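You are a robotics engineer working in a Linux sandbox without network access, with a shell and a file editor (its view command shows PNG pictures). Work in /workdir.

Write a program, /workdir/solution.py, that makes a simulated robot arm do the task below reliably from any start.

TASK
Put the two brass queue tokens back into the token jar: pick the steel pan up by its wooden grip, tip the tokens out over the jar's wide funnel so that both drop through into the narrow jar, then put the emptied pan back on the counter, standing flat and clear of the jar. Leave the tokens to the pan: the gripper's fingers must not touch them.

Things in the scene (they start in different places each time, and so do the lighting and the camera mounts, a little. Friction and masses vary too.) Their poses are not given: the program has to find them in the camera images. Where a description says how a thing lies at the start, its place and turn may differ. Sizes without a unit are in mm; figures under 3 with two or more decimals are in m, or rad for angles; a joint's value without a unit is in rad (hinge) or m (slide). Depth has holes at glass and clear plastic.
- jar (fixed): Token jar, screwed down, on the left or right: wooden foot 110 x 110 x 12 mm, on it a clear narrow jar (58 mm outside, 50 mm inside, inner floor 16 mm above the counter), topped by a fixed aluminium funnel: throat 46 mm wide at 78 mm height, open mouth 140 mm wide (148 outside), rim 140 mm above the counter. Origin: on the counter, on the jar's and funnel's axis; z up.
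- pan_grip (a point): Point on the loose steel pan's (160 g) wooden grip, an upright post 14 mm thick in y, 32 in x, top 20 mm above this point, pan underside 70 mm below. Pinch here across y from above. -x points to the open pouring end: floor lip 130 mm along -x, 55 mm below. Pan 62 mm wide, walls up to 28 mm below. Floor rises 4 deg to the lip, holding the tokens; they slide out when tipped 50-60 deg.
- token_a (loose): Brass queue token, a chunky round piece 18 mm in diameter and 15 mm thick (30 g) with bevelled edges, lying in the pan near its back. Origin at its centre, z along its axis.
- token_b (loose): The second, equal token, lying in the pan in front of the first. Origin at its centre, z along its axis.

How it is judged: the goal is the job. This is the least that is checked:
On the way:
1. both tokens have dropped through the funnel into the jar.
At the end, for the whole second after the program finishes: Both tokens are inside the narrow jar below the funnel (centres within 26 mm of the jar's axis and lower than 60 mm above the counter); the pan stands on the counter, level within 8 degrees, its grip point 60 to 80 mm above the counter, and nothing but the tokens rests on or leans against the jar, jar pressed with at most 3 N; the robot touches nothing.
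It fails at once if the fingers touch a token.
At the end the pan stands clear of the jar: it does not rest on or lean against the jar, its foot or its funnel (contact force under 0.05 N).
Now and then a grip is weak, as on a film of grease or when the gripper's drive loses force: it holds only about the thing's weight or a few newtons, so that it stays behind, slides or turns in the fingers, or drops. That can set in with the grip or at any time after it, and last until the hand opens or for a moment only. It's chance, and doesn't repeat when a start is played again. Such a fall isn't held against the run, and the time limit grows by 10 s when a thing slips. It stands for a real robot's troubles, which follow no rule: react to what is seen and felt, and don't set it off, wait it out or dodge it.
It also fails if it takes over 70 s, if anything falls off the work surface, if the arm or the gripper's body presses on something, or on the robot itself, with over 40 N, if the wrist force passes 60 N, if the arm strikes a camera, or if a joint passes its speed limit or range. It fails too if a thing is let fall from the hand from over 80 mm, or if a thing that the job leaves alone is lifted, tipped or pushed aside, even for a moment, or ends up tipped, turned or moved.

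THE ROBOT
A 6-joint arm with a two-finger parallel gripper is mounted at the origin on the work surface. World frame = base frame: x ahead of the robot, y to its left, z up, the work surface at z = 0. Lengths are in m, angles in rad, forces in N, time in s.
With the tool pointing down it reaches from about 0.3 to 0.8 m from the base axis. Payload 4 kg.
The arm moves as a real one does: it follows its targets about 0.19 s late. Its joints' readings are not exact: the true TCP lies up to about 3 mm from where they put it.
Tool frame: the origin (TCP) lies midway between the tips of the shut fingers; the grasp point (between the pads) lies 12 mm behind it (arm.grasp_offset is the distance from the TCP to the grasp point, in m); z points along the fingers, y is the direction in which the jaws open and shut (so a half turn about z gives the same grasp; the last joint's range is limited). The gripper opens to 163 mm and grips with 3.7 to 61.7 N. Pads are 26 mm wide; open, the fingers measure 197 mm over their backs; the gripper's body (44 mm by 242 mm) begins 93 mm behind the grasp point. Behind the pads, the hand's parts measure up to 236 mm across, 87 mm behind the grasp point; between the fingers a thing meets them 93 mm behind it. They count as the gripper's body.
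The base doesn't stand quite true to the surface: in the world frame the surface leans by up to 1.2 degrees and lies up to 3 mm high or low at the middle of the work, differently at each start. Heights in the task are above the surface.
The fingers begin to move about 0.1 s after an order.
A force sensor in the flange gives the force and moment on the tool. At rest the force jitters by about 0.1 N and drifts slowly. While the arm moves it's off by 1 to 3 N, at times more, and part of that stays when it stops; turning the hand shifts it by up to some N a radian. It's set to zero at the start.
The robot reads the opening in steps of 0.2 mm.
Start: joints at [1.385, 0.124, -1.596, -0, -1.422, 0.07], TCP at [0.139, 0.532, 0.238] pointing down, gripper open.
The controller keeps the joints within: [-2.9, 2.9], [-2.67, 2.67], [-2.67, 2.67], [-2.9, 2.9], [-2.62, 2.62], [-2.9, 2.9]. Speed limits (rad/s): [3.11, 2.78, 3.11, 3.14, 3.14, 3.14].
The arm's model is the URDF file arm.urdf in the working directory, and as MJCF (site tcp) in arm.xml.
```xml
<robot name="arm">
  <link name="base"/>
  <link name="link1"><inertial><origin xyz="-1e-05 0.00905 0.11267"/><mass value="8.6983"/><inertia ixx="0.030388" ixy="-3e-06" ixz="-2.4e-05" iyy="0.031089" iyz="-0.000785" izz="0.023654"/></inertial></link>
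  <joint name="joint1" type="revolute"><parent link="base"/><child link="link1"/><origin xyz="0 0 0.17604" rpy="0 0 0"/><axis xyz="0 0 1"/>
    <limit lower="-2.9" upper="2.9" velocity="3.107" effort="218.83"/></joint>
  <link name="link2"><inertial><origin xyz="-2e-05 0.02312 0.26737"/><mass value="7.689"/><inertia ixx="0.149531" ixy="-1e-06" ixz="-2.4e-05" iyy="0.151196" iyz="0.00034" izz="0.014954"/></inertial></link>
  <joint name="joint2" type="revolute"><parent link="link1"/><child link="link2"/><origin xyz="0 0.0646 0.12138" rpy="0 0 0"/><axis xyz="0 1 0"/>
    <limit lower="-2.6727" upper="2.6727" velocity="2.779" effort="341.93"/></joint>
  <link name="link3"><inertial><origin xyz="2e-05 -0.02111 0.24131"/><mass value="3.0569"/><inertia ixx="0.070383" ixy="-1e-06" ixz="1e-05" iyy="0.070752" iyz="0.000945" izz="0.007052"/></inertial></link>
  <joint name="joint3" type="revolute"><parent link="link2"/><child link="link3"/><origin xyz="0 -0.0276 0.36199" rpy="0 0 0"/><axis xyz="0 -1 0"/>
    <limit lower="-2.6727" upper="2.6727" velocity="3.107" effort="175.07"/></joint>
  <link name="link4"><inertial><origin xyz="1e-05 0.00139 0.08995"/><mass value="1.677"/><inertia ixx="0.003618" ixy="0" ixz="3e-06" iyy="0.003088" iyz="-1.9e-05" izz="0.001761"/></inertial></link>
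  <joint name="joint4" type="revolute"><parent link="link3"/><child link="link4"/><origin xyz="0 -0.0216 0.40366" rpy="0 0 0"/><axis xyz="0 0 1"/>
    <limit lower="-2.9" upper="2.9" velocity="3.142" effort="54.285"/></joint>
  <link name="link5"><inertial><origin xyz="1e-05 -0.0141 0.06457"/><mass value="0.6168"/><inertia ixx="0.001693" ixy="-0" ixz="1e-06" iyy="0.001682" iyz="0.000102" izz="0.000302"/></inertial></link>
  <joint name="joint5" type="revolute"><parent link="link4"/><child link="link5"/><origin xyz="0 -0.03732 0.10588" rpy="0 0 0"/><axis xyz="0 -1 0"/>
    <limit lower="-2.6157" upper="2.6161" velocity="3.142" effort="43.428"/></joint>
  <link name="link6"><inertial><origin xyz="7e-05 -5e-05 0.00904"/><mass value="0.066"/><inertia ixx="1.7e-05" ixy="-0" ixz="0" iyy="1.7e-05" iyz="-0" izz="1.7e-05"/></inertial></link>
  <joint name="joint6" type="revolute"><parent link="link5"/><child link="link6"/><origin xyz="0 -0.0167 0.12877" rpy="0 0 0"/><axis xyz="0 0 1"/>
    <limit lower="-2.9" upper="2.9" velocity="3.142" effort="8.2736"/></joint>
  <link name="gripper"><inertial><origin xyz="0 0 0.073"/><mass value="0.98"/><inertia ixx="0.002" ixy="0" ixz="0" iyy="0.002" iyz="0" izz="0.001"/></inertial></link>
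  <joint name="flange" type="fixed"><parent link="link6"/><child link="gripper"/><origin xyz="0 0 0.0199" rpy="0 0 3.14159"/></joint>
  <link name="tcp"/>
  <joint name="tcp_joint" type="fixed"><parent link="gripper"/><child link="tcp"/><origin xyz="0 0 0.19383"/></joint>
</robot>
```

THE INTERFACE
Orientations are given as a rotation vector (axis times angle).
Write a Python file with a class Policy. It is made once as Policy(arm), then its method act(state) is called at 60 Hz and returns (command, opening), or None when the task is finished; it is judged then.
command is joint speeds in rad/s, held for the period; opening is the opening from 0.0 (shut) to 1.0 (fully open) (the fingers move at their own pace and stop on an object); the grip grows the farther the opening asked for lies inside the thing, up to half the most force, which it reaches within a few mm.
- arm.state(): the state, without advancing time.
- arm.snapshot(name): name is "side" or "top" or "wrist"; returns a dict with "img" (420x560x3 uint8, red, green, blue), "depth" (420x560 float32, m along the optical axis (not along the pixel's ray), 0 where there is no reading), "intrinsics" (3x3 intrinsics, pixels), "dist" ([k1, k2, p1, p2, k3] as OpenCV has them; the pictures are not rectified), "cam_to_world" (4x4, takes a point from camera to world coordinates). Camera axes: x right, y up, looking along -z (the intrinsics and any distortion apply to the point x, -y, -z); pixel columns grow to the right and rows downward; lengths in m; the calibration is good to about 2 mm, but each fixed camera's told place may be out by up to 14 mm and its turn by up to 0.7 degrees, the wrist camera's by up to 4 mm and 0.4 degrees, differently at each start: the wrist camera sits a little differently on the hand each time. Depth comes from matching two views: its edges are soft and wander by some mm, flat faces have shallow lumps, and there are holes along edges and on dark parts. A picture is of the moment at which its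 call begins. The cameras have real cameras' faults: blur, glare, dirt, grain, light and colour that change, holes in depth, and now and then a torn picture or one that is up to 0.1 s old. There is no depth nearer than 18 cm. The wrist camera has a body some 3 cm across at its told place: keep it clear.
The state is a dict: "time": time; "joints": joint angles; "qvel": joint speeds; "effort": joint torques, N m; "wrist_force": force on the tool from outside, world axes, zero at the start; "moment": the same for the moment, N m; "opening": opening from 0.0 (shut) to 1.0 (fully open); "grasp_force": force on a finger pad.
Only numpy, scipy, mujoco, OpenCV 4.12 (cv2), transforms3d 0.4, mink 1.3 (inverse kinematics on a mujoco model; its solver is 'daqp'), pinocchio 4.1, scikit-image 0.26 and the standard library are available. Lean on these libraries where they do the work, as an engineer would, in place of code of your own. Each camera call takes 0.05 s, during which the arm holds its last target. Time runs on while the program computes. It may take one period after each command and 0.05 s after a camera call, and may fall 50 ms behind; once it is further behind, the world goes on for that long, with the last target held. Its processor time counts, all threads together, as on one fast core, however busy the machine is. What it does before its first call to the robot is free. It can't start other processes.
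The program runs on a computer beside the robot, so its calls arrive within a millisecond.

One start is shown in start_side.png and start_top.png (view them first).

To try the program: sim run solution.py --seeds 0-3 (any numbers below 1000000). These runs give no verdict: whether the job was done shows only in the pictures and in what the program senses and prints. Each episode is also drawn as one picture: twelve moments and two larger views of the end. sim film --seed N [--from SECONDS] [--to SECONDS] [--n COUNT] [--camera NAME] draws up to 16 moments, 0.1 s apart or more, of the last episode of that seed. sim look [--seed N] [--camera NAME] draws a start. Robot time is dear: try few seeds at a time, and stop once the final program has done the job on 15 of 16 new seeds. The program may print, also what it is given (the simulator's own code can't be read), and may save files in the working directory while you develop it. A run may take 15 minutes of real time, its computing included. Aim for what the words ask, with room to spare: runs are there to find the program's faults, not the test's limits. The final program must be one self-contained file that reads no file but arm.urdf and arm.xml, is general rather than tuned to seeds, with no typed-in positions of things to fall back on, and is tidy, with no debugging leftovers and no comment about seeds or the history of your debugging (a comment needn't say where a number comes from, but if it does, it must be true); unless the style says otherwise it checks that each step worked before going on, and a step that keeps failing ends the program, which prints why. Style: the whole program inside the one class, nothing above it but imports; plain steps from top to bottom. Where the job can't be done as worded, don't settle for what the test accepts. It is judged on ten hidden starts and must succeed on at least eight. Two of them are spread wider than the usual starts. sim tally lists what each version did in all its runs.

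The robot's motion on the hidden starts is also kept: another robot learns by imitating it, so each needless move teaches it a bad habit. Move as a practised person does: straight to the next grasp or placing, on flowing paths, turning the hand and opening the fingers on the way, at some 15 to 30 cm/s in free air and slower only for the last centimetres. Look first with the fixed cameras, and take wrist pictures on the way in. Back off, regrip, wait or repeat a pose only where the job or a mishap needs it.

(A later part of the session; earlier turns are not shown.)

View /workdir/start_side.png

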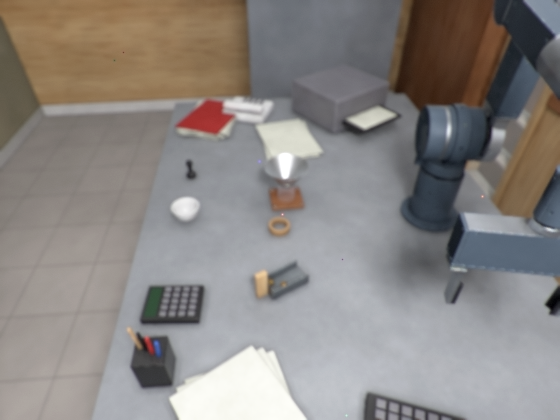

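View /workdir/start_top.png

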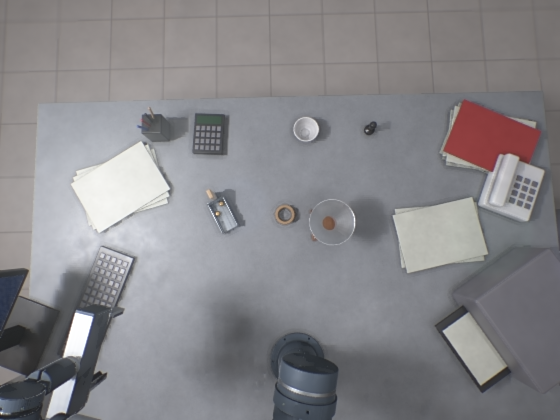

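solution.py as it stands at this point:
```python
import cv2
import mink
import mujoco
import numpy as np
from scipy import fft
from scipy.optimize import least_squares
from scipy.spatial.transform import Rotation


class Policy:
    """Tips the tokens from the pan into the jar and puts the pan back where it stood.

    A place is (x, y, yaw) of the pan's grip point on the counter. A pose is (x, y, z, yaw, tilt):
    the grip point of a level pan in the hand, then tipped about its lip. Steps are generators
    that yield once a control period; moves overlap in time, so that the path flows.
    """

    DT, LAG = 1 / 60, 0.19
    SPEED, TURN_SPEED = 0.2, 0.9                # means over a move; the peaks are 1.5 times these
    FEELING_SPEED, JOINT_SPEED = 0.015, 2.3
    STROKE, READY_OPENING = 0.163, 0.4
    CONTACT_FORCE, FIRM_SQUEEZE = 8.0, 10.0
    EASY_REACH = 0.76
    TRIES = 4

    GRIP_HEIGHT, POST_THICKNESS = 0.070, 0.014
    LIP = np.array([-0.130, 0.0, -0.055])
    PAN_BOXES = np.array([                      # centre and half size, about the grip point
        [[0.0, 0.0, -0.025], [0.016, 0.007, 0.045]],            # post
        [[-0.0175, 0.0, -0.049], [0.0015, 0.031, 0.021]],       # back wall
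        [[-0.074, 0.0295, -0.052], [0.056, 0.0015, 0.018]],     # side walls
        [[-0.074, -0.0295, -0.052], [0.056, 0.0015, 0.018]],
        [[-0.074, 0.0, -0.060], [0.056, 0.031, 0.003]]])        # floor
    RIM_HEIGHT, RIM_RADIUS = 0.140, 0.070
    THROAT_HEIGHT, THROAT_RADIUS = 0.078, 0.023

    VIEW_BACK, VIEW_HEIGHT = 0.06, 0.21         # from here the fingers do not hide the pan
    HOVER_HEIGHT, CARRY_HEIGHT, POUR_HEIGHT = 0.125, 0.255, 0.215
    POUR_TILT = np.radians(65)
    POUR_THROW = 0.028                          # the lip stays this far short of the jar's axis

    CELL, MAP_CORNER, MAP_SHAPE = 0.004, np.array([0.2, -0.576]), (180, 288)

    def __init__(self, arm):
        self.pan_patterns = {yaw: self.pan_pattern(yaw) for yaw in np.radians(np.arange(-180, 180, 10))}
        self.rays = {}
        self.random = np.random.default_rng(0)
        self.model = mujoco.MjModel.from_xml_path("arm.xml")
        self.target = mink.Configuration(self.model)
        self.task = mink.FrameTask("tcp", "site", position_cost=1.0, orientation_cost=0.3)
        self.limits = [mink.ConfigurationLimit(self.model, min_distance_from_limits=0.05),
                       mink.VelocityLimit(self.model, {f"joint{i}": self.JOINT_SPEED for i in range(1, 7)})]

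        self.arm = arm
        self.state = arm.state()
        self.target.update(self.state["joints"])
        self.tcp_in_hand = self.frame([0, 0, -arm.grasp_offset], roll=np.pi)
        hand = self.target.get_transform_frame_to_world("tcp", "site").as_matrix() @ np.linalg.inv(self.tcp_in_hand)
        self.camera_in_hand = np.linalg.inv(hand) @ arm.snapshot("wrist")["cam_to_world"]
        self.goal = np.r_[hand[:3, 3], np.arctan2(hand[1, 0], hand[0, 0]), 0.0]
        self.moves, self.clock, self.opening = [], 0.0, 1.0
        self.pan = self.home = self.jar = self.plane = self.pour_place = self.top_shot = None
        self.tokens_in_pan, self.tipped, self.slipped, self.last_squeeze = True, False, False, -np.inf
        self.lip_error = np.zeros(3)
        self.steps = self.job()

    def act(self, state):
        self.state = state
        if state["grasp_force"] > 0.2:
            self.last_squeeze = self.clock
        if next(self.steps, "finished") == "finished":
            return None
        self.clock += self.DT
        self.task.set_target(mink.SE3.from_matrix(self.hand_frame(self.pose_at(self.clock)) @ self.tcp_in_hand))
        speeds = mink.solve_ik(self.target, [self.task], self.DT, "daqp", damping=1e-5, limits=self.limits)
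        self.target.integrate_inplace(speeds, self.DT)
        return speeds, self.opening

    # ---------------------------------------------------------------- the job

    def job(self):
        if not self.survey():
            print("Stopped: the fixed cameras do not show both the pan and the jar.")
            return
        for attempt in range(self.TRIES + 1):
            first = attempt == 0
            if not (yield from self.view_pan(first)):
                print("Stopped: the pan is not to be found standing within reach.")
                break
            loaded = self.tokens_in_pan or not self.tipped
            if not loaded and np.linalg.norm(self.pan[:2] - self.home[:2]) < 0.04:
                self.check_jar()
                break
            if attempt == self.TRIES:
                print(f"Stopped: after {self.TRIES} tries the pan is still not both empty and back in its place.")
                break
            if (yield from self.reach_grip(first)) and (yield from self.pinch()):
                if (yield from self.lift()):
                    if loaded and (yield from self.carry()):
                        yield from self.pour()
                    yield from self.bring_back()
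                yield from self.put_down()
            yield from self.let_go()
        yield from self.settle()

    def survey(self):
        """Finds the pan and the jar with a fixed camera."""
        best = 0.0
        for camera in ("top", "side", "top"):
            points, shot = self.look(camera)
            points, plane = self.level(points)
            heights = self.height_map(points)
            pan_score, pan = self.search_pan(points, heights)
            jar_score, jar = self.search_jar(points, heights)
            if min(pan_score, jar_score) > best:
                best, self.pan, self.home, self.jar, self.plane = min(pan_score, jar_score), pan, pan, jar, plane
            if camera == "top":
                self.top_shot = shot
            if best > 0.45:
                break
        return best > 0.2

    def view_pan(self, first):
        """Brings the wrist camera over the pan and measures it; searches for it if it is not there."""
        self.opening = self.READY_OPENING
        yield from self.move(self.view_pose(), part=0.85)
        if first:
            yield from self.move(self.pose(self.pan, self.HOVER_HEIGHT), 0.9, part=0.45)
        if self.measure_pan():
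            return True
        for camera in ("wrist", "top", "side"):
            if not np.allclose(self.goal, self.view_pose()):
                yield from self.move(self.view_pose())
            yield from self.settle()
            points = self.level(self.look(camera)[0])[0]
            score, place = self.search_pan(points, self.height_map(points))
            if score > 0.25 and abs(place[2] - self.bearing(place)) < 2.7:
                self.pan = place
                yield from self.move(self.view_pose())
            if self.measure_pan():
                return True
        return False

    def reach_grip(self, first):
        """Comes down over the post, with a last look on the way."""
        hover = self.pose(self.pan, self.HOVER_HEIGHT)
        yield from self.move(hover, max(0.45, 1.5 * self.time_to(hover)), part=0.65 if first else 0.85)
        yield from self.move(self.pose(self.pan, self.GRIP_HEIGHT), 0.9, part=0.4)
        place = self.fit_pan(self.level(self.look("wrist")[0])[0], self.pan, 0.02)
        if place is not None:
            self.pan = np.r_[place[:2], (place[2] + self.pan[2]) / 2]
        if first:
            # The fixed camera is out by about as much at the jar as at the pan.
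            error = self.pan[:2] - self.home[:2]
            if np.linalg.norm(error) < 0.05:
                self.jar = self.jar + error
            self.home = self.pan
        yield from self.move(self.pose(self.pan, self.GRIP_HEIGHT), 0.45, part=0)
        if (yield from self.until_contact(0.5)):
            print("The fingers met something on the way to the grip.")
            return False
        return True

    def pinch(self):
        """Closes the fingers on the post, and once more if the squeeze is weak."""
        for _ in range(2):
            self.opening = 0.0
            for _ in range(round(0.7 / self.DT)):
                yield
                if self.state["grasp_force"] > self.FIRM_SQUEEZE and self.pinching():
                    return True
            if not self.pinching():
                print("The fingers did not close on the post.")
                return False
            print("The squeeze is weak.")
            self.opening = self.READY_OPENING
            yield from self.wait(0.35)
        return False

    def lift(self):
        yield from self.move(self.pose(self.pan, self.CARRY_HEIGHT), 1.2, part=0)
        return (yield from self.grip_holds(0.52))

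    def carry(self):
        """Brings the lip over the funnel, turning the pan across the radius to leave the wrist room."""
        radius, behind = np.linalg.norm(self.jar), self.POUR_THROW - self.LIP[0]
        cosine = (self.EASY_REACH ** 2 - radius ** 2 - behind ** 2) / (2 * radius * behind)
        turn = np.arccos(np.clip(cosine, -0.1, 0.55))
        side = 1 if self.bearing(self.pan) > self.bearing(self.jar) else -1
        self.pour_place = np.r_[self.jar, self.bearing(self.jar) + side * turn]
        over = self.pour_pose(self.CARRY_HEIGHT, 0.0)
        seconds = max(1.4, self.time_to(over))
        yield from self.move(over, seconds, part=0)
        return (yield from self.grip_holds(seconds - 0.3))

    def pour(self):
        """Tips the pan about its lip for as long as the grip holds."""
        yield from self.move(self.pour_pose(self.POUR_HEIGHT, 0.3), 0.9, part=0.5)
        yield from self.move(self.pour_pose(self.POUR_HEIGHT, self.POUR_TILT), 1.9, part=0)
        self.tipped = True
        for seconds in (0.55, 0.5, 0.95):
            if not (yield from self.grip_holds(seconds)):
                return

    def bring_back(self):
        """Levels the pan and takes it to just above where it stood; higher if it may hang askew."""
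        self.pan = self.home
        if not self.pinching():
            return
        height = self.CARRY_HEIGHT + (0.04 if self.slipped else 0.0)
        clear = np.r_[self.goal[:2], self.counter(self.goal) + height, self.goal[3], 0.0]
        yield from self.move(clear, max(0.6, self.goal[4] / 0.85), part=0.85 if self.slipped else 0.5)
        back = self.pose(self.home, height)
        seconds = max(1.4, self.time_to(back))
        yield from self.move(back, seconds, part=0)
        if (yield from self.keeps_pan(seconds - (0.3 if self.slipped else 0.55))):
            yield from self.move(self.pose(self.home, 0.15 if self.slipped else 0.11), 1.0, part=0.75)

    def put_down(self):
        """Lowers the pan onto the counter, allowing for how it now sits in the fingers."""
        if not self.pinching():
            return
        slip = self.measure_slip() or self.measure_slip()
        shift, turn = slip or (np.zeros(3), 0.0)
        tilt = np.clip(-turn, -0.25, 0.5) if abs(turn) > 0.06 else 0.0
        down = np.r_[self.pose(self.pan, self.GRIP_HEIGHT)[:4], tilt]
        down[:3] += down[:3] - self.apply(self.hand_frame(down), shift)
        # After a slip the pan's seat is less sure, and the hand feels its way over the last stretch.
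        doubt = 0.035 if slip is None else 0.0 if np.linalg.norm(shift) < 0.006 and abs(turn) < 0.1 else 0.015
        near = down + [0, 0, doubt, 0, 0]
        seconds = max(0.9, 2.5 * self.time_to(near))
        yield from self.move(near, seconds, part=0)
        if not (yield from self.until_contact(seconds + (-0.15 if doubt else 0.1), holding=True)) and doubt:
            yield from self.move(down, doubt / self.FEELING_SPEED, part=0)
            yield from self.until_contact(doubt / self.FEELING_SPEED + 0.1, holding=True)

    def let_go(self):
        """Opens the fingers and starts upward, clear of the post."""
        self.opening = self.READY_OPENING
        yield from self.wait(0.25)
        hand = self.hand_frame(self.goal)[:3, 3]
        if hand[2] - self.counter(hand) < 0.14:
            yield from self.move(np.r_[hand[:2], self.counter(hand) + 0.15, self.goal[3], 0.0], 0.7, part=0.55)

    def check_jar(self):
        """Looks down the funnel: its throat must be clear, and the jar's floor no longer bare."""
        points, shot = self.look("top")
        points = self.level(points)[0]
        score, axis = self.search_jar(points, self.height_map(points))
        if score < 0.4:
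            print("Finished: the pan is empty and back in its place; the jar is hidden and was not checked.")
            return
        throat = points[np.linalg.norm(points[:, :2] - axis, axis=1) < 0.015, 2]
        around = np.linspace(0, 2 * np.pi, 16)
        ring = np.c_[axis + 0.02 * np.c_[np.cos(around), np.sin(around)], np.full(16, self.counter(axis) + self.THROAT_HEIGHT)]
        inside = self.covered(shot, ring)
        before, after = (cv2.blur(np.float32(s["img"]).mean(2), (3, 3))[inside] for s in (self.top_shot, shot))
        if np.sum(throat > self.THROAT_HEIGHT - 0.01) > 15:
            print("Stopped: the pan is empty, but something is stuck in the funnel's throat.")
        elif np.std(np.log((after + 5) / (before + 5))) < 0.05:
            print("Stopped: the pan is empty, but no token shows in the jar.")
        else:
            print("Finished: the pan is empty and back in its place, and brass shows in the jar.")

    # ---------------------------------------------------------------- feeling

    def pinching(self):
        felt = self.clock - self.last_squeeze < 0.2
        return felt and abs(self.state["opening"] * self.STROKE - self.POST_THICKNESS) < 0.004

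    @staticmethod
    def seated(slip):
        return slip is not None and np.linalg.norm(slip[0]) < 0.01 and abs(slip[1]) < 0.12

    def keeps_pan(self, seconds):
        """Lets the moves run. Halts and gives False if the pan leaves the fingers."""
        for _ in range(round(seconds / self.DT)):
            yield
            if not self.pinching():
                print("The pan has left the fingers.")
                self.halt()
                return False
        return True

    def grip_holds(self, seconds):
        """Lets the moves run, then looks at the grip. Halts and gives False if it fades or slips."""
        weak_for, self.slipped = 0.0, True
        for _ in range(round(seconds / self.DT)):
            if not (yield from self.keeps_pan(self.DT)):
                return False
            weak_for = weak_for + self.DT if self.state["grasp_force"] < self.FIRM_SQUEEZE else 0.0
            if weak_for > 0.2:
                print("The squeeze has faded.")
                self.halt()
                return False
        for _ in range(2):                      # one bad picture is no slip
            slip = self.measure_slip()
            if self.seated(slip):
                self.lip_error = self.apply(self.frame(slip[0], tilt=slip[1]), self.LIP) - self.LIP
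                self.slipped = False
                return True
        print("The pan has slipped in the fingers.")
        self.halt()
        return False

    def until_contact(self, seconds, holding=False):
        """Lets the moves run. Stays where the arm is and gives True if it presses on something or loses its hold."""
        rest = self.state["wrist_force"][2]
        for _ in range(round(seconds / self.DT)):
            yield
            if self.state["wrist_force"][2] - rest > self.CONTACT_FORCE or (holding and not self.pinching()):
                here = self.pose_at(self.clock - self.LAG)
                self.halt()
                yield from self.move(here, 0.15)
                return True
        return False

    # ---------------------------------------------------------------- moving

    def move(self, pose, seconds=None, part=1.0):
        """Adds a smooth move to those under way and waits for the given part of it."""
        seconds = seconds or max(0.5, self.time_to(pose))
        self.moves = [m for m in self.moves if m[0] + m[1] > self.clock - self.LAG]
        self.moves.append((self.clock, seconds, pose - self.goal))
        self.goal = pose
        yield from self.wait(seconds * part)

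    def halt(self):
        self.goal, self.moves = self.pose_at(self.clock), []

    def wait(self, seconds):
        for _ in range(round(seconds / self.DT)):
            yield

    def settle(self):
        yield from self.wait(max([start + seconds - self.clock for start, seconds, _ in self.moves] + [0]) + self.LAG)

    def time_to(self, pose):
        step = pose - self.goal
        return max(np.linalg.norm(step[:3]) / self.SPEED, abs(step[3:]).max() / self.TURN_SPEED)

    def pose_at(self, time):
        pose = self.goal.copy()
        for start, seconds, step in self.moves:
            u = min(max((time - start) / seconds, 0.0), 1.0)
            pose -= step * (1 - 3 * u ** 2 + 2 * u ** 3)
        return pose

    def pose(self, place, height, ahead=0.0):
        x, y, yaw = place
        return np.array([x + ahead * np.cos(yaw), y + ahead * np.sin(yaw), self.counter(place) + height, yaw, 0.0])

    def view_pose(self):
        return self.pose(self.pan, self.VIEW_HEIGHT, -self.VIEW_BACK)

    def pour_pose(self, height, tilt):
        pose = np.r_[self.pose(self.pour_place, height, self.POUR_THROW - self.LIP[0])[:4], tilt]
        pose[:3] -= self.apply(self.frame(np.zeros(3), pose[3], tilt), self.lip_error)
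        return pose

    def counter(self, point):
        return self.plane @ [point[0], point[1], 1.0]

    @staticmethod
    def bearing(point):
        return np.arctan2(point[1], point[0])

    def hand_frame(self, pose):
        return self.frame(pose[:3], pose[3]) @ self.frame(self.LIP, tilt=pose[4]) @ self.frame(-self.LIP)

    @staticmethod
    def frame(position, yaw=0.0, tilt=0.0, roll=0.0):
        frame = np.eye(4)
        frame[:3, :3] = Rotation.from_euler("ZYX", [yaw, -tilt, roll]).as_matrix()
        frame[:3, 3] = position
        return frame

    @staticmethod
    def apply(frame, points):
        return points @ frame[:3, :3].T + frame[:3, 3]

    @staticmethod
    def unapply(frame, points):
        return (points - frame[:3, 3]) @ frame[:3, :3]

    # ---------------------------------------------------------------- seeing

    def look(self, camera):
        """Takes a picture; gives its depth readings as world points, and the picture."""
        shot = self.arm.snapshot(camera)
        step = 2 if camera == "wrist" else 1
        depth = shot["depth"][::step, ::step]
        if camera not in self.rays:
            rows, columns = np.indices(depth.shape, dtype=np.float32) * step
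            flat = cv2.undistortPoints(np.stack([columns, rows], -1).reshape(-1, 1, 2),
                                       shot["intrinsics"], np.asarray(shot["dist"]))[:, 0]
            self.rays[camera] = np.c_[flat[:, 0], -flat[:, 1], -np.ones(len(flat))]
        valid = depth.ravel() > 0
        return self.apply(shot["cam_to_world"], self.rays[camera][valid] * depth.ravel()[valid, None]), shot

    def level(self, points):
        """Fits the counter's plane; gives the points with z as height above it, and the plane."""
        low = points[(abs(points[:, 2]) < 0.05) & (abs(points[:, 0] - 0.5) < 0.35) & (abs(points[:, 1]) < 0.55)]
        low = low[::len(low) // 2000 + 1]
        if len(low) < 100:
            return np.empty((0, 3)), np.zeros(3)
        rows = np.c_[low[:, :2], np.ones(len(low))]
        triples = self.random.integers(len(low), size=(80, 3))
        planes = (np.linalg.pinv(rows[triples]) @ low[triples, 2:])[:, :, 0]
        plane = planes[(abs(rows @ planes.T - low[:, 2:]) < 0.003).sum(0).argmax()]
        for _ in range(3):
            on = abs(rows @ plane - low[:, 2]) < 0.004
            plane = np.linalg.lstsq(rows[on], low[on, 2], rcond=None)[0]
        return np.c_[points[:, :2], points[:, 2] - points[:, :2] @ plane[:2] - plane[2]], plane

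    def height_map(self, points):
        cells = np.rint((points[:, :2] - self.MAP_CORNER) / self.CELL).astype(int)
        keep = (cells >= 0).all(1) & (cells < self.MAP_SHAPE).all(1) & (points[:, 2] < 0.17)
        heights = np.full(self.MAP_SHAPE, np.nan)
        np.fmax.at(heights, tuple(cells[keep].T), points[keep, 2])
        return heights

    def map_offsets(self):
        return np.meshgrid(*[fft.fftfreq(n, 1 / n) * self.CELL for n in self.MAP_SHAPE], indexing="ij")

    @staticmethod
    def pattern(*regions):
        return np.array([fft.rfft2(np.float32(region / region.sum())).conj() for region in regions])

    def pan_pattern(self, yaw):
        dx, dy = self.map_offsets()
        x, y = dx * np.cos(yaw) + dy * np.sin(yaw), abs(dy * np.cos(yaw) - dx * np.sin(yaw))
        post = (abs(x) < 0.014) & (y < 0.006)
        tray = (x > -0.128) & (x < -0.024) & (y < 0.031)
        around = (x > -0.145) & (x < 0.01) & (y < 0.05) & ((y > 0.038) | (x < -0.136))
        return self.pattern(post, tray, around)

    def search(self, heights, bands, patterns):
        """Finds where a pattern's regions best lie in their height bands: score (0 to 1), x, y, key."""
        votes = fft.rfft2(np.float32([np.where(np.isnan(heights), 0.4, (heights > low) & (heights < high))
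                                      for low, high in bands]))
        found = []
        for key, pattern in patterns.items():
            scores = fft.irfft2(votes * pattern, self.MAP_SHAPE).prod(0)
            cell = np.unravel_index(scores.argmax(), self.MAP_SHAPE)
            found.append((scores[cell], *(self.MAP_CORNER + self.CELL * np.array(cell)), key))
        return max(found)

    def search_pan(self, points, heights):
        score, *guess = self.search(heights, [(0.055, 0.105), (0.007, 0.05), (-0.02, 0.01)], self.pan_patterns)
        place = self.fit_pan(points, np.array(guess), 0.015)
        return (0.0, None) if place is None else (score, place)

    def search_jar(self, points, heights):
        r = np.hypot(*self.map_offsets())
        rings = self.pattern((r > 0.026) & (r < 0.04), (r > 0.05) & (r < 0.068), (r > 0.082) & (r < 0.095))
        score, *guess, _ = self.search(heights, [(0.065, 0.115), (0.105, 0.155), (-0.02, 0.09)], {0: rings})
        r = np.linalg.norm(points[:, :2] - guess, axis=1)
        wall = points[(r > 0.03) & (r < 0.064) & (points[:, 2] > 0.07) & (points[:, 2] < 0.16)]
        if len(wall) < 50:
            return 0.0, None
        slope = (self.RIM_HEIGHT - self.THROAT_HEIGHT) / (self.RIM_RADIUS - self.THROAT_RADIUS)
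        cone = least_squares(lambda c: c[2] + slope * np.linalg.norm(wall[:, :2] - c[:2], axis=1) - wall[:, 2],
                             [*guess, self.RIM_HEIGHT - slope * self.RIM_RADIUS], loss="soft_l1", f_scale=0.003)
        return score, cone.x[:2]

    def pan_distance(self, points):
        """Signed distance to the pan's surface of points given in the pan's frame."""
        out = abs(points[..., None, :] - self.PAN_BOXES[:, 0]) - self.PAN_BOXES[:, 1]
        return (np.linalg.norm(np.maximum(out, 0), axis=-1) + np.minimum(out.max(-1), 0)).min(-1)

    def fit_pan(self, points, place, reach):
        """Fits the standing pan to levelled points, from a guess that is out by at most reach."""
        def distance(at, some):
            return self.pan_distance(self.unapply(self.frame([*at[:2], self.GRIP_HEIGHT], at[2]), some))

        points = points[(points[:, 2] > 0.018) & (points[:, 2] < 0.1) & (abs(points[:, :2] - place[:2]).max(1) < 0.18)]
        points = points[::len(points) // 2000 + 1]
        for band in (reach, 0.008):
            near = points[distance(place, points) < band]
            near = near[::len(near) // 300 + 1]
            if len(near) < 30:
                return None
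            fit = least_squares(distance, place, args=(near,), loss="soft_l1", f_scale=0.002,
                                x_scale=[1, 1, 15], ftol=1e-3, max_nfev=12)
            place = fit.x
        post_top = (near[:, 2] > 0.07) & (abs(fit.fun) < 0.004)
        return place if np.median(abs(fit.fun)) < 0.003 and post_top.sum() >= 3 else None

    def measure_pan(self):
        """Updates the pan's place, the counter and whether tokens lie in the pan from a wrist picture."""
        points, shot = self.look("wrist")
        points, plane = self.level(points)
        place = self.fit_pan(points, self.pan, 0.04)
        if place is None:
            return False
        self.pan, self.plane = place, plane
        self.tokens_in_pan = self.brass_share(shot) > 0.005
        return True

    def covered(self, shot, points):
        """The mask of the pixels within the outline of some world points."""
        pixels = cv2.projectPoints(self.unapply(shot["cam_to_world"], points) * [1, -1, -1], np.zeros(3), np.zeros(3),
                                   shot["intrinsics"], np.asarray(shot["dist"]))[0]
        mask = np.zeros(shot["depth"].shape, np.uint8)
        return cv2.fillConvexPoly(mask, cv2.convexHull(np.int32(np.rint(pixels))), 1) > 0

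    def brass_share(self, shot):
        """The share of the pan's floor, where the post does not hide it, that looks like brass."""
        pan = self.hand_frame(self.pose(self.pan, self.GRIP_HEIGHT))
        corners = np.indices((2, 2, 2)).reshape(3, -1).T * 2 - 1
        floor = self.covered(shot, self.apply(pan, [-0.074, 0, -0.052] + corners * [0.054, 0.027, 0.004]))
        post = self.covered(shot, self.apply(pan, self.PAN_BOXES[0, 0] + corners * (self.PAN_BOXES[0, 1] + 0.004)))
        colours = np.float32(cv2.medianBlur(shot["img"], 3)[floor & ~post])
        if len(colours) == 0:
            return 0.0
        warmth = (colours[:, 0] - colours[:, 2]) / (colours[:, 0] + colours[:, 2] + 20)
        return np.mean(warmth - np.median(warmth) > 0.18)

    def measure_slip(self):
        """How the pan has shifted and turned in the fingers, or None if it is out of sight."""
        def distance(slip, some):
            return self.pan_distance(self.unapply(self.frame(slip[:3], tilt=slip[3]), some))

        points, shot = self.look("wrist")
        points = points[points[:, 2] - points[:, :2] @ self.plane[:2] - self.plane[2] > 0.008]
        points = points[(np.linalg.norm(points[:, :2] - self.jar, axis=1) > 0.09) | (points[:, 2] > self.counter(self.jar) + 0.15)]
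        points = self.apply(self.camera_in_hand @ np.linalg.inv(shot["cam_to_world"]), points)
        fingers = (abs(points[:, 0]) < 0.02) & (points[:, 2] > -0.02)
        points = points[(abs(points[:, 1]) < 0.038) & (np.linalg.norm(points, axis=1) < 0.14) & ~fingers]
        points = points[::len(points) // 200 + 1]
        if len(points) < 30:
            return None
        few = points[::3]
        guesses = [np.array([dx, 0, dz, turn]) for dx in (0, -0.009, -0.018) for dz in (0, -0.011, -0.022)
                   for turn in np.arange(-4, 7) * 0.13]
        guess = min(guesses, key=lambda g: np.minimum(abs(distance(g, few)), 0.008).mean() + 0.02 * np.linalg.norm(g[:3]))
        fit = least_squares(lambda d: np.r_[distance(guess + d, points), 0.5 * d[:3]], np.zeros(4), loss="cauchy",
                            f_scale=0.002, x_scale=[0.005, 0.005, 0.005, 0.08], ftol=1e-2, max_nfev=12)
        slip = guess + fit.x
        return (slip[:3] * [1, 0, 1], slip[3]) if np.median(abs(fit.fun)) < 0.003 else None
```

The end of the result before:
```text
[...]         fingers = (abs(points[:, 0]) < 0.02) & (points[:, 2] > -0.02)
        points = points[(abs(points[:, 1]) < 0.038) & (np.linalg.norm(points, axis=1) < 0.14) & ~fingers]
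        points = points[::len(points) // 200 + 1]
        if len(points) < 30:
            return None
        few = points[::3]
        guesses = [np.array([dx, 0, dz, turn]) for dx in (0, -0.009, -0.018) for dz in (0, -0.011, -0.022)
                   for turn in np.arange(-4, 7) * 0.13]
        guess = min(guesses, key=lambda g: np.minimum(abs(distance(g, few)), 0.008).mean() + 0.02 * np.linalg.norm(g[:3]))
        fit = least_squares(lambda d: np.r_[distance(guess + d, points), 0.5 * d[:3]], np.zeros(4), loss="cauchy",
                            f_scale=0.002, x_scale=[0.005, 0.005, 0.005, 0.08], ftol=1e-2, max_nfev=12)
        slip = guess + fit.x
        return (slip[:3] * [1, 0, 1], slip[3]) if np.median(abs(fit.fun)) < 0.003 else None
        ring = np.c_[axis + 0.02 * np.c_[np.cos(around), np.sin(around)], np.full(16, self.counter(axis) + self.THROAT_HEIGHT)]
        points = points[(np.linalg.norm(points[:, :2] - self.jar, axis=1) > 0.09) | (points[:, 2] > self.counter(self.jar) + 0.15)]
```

```bash
cd /workdir; python - <<'E'
s=open('solution.py').read()
def rep(a,b):
    global s
    assert a in s,a
    s=s.replace(a,b)
rep('''        doubt = 0.035 if slip is None else 0.0 if np.linalg.norm(shift) < 0.006 and abs(turn) < 0.1 else 0.015
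''','''        if slip is None:
            doubt = 0.035
        else:
            doubt = 0.0 if np.linalg.norm(shift) < 0.006 and abs(turn) < 0.1 else 0.015
''')
rep('''        if not (yield from self.until_contact(seconds + (-0.15 if doubt else 0.1), holding=True)) and doubt:
''','''        landed = yield from self.until_contact(seconds + (-0.15 if doubt else 0.1), holding=True)
        if doubt and not landed:
''')
rep('''        ring = np.c_[axis + 0.02 * np.c_[np.cos(around), np.sin(around)], np.full(16, self.counter(axis) + self.THROAT_HEIGHT)]
        inside = self.covered(shot, ring)
''','''        ring = 0.02 * np.c_[np.cos(around), np.sin(around), np.zeros(16)]
        inside = self.covered(shot, ring + [*axis, self.counter(axis) + self.THROAT_HEIGHT])
''')
rep('''        points = points[points[:, 2] - points[:, :2] @ self.plane[:2] - self.plane[2] > 0.008]
        points = points[(np.linalg.norm(points[:, :2] - self.jar, axis=1) > 0.09) | (points[:, 2] > self.counter(self.jar) + 0.15)]
''','''        heights = points[:, 2] - points[:, :2] @ self.plane[:2] - self.plane[2]
        at_jar = np.linalg.norm(points[:, :2] - self.jar, axis=1) < 0.09
        points = points[heights > np.where(at_jar, self.RIM_HEIGHT + 0.01, 0.008)]
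''')
rep('''    def lift(self):
''','''    def lift(self):
        """Starts the pan upward and checks that it comes along."""
''')
open('solution.py','w').write(s)
E
cat > fin.py <<'E'
import sys,re,cv2,numpy as np
fs=re.findall(r'picture: (\S+)',open(sys.argv[1]).read());ims=[]
for f in fs:
    im=cv2.imread(f)[675:];top=cv2.resize(im[90:290,720:1080],None,fx=2,fy=2,interpolation=cv2.INTER_CUBIC);w=cv2.resize(im[90:370,190:350],(228,400))
    x=np.hstack([w,top]);cv2.putText(x,f.split('_')[-1][:-4],(5,25),0,.8,(0,0,255),2);ims.append(x)
if len(ims)%2: ims.append(ims[0]*0)
cv2.imwrite('m.png',np.vstack([np.hstack(ims[i:i+2]) for i in range(0,len(ims),2)]))
E
sim run solution.py --seeds 100-107 > f1; grep -v -e drawn -e printed f1 | sed 's/(forces.*limit)//'; python fin.py f1
```

View /workdir/m.png

```text
seed 100: ran (19.27 s, 0.12 s of it while the program computed)
  peaks : {'wrist_N': 3.71, 'joint_speed': 0.54}
    The pan has left the fingers.
    Finished: the pan is empty and back in its place, and brass shows in the jar.
seed 101: ran (16.34 s, 0.09 s of it while the program computed)
  peaks : {'wrist_N': 5.05, 'joint_speed': 0.49}
    Finished: the pan is empty and back in its place, and brass shows in the jar.
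seed 102: ran (15.94 s, 0.09 s of it while the program computed)
  peaks : {'wrist_N': 3.46, 'joint_speed': 0.42}
    Finished: the pan is empty and back in its place, and brass shows in the jar.
seed 103: ran (18.97 s, 0.1 s of it while the program computed)
  peaks : {'wrist_N': 3.66, 'joint_speed': 0.49}
    Finished: the pan is empty and back in its place, and brass shows in the jar.
seed 104: ran (15.9 s, 0.05 s of it while the program computed)
  peaks : {'wrist_N': 3.84, 'joint_speed': 0.47}
    Finished: the pan is empty and back in its place, and brass shows in the jar.
seed 105: ran (16.97 s, 0.06 s of it while the program computed)
  peaks : {'wrist_N': 3.44, 'joint_speed': 0.46}
    Finished: the pan is empty and back in its place, and brass shows in the jar.
seed 106: ran (16.22 s, 0.07 s of it while the program computed)
  peaks : {'wrist_N': 3.63, 'joint_speed': 0.49}
    Finished: the pan is empty and back in its place, and brass shows in the jar.
seed 107: ran (16.92 s, 0.12 s of it while the program computed)
  peaks : {'wrist_N': 3.23, 'joint_speed': 0.47}
    Finished: the pan is empty and back in its place, and brass shows in the jar.
8 run
```

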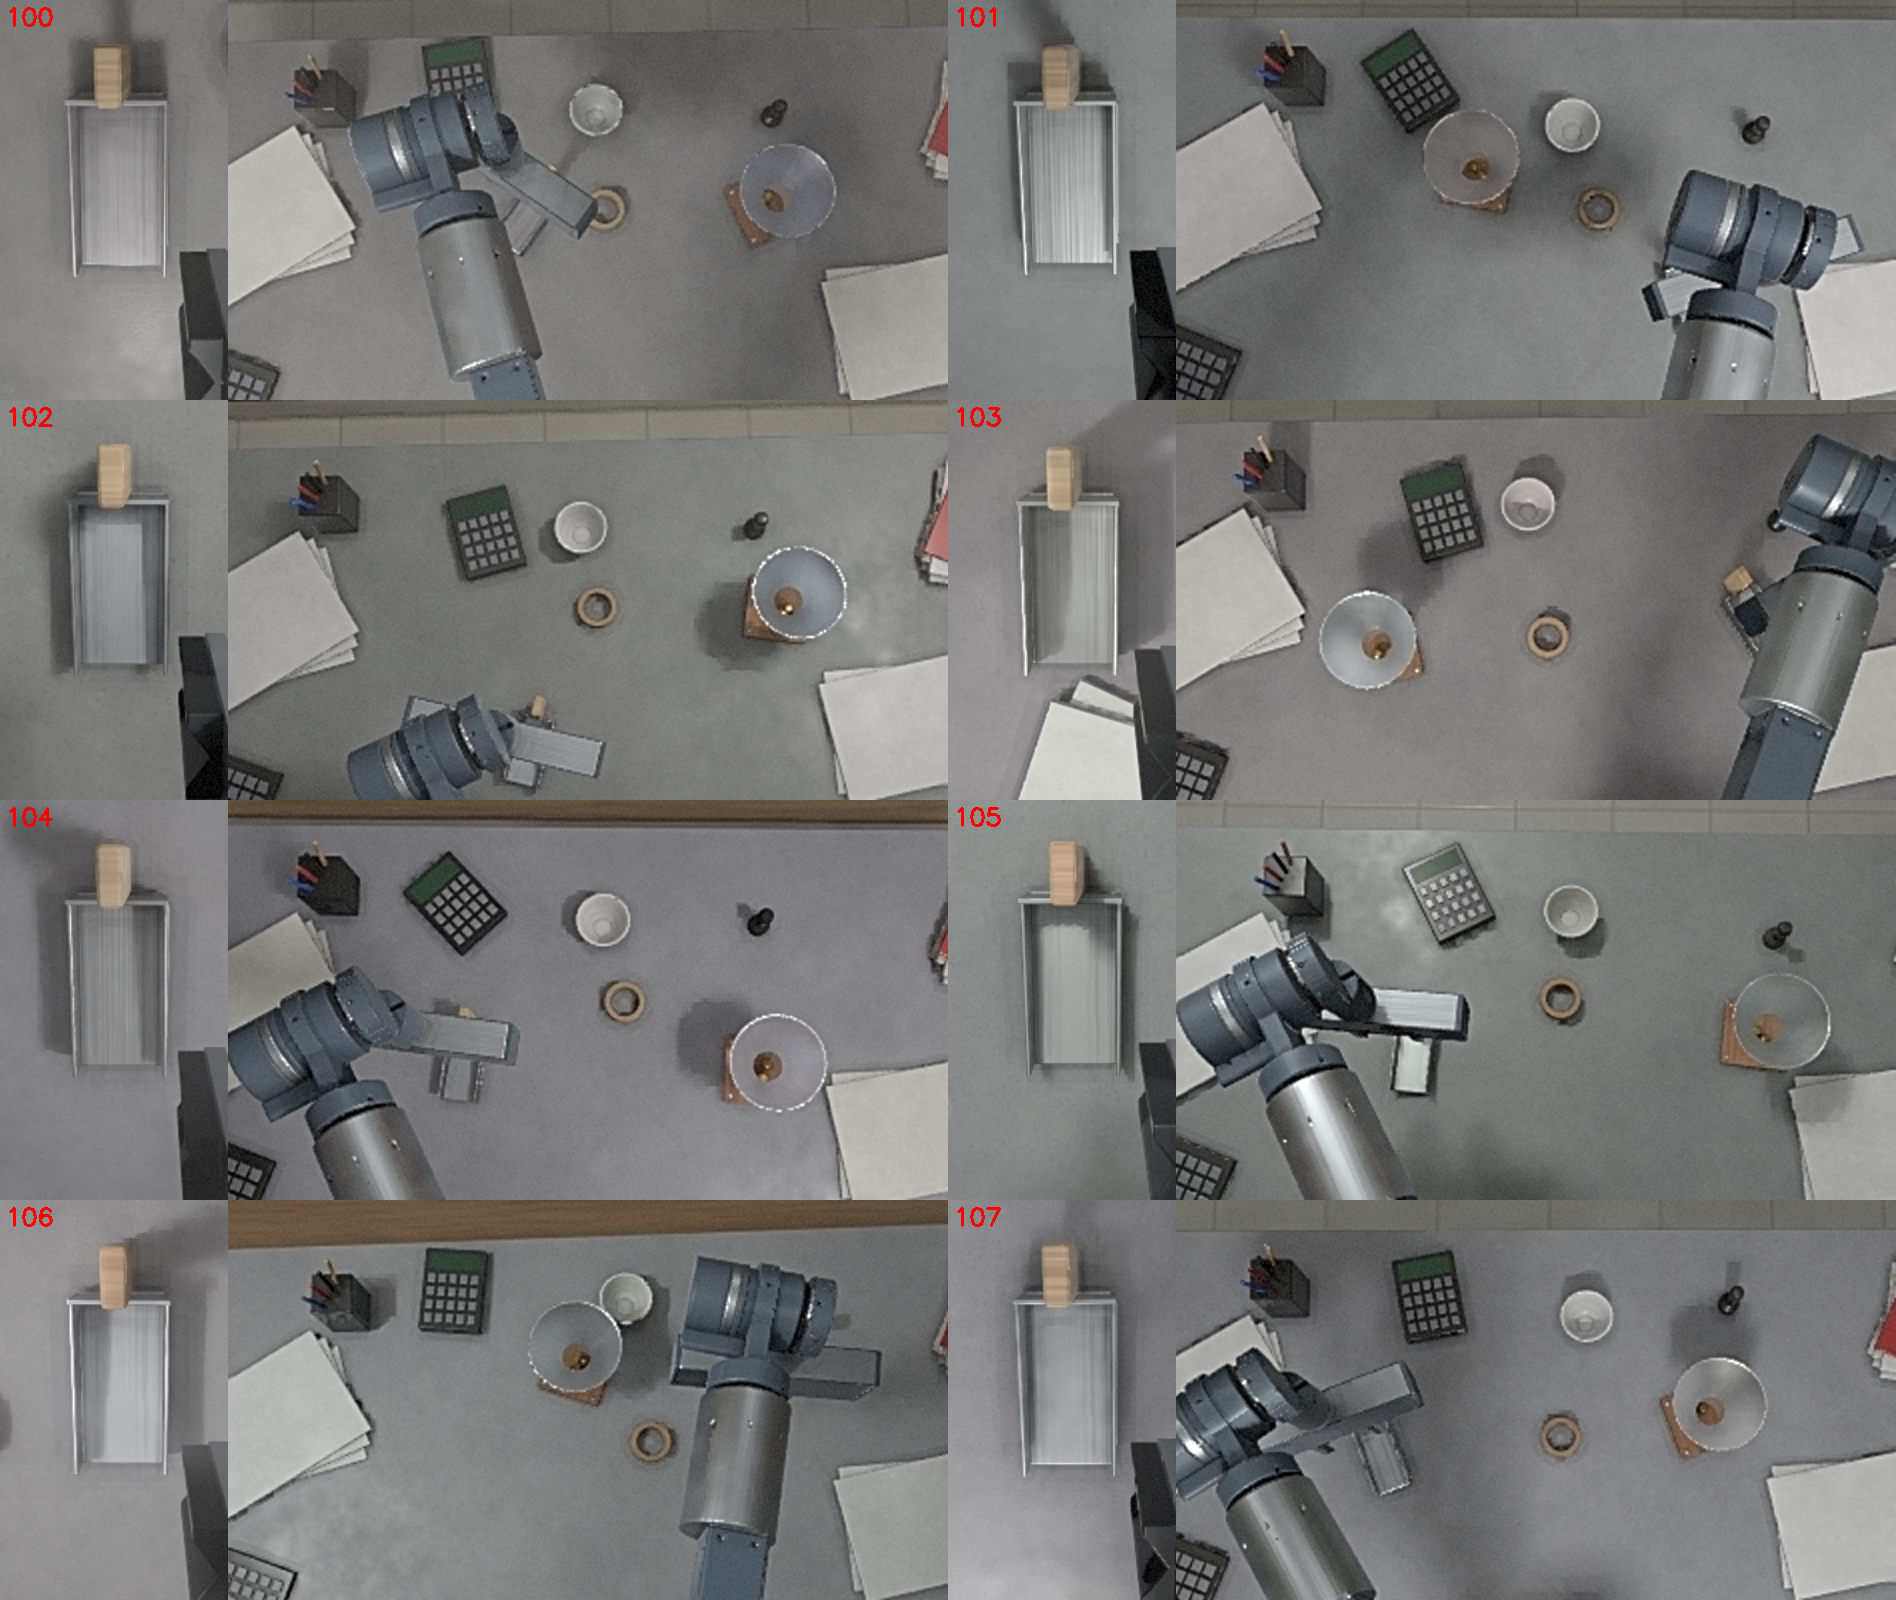

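```bash
cd /workdir; sim film --seed 100 --from 4.2 --to 9.0 --n 16 --camera wrist; cp $(ls -t pics/part* | head -1) m2.png; sim run solution.py --seeds 108-115 > f2; grep -v -e drawn -e printed f2 | sed 's/(forces.*limit)//'; python fin.py f2
```

View /workdir/m2.png

View /workdir/m.png

```text
picture: /workdir/pics/part_5_100.png
seed 108: ran (16.05 s, 0.05 s of it while the program computed)
  peaks : {'wrist_N': 3.79, 'joint_speed': 0.43}
    Finished: the pan is empty and back in its place, and brass shows in the jar.
seed 109: ran (16.79 s, 0.07 s of it while the program computed)
  peaks : {'wrist_N': 7.21, 'joint_speed': 0.48}
    Finished: the pan is empty and back in its place, and brass shows in the jar.
seed 110: ran (16.92 s, 0.3 s of it while the program computed)
  peaks : {'wrist_N': 3.33, 'joint_speed': 0.41}
    Stopped: the pan is empty, but no token shows in the jar.
seed 111: ran (16.17 s)
  peaks : {'wrist_N': 3.84, 'joint_speed': 0.41}
    Finished: the pan is empty and back in its place, and brass shows in the jar.
seed 112: ran (15.96 s, 0.07 s of it while the program computed)
  peaks : {'wrist_N': 3.64, 'joint_speed': 0.46}
    Finished: the pan is empty and back in its place, and brass shows in the jar.
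seed 113: ran (16.13 s)
  peaks : {'wrist_N': 3.77, 'joint_speed': 0.47}
    Finished: the pan is empty and back in its place, and brass shows in the jar.
seed 114: ran (16.37 s, 0.06 s of it while the program computed)
  peaks : {'wrist_N': 3.94, 'joint_speed': 0.54}
    Finished: the pan is empty and back in its place, and brass shows in the jar.
seed 115: ran (19.35 s, 0.13 s of it while the program computed)
  peaks : {'wrist_N': 3.26, 'joint_speed': 0.49}
    Finished: the pan is empty and back in its place, and brass shows in the jar.
8 run
```

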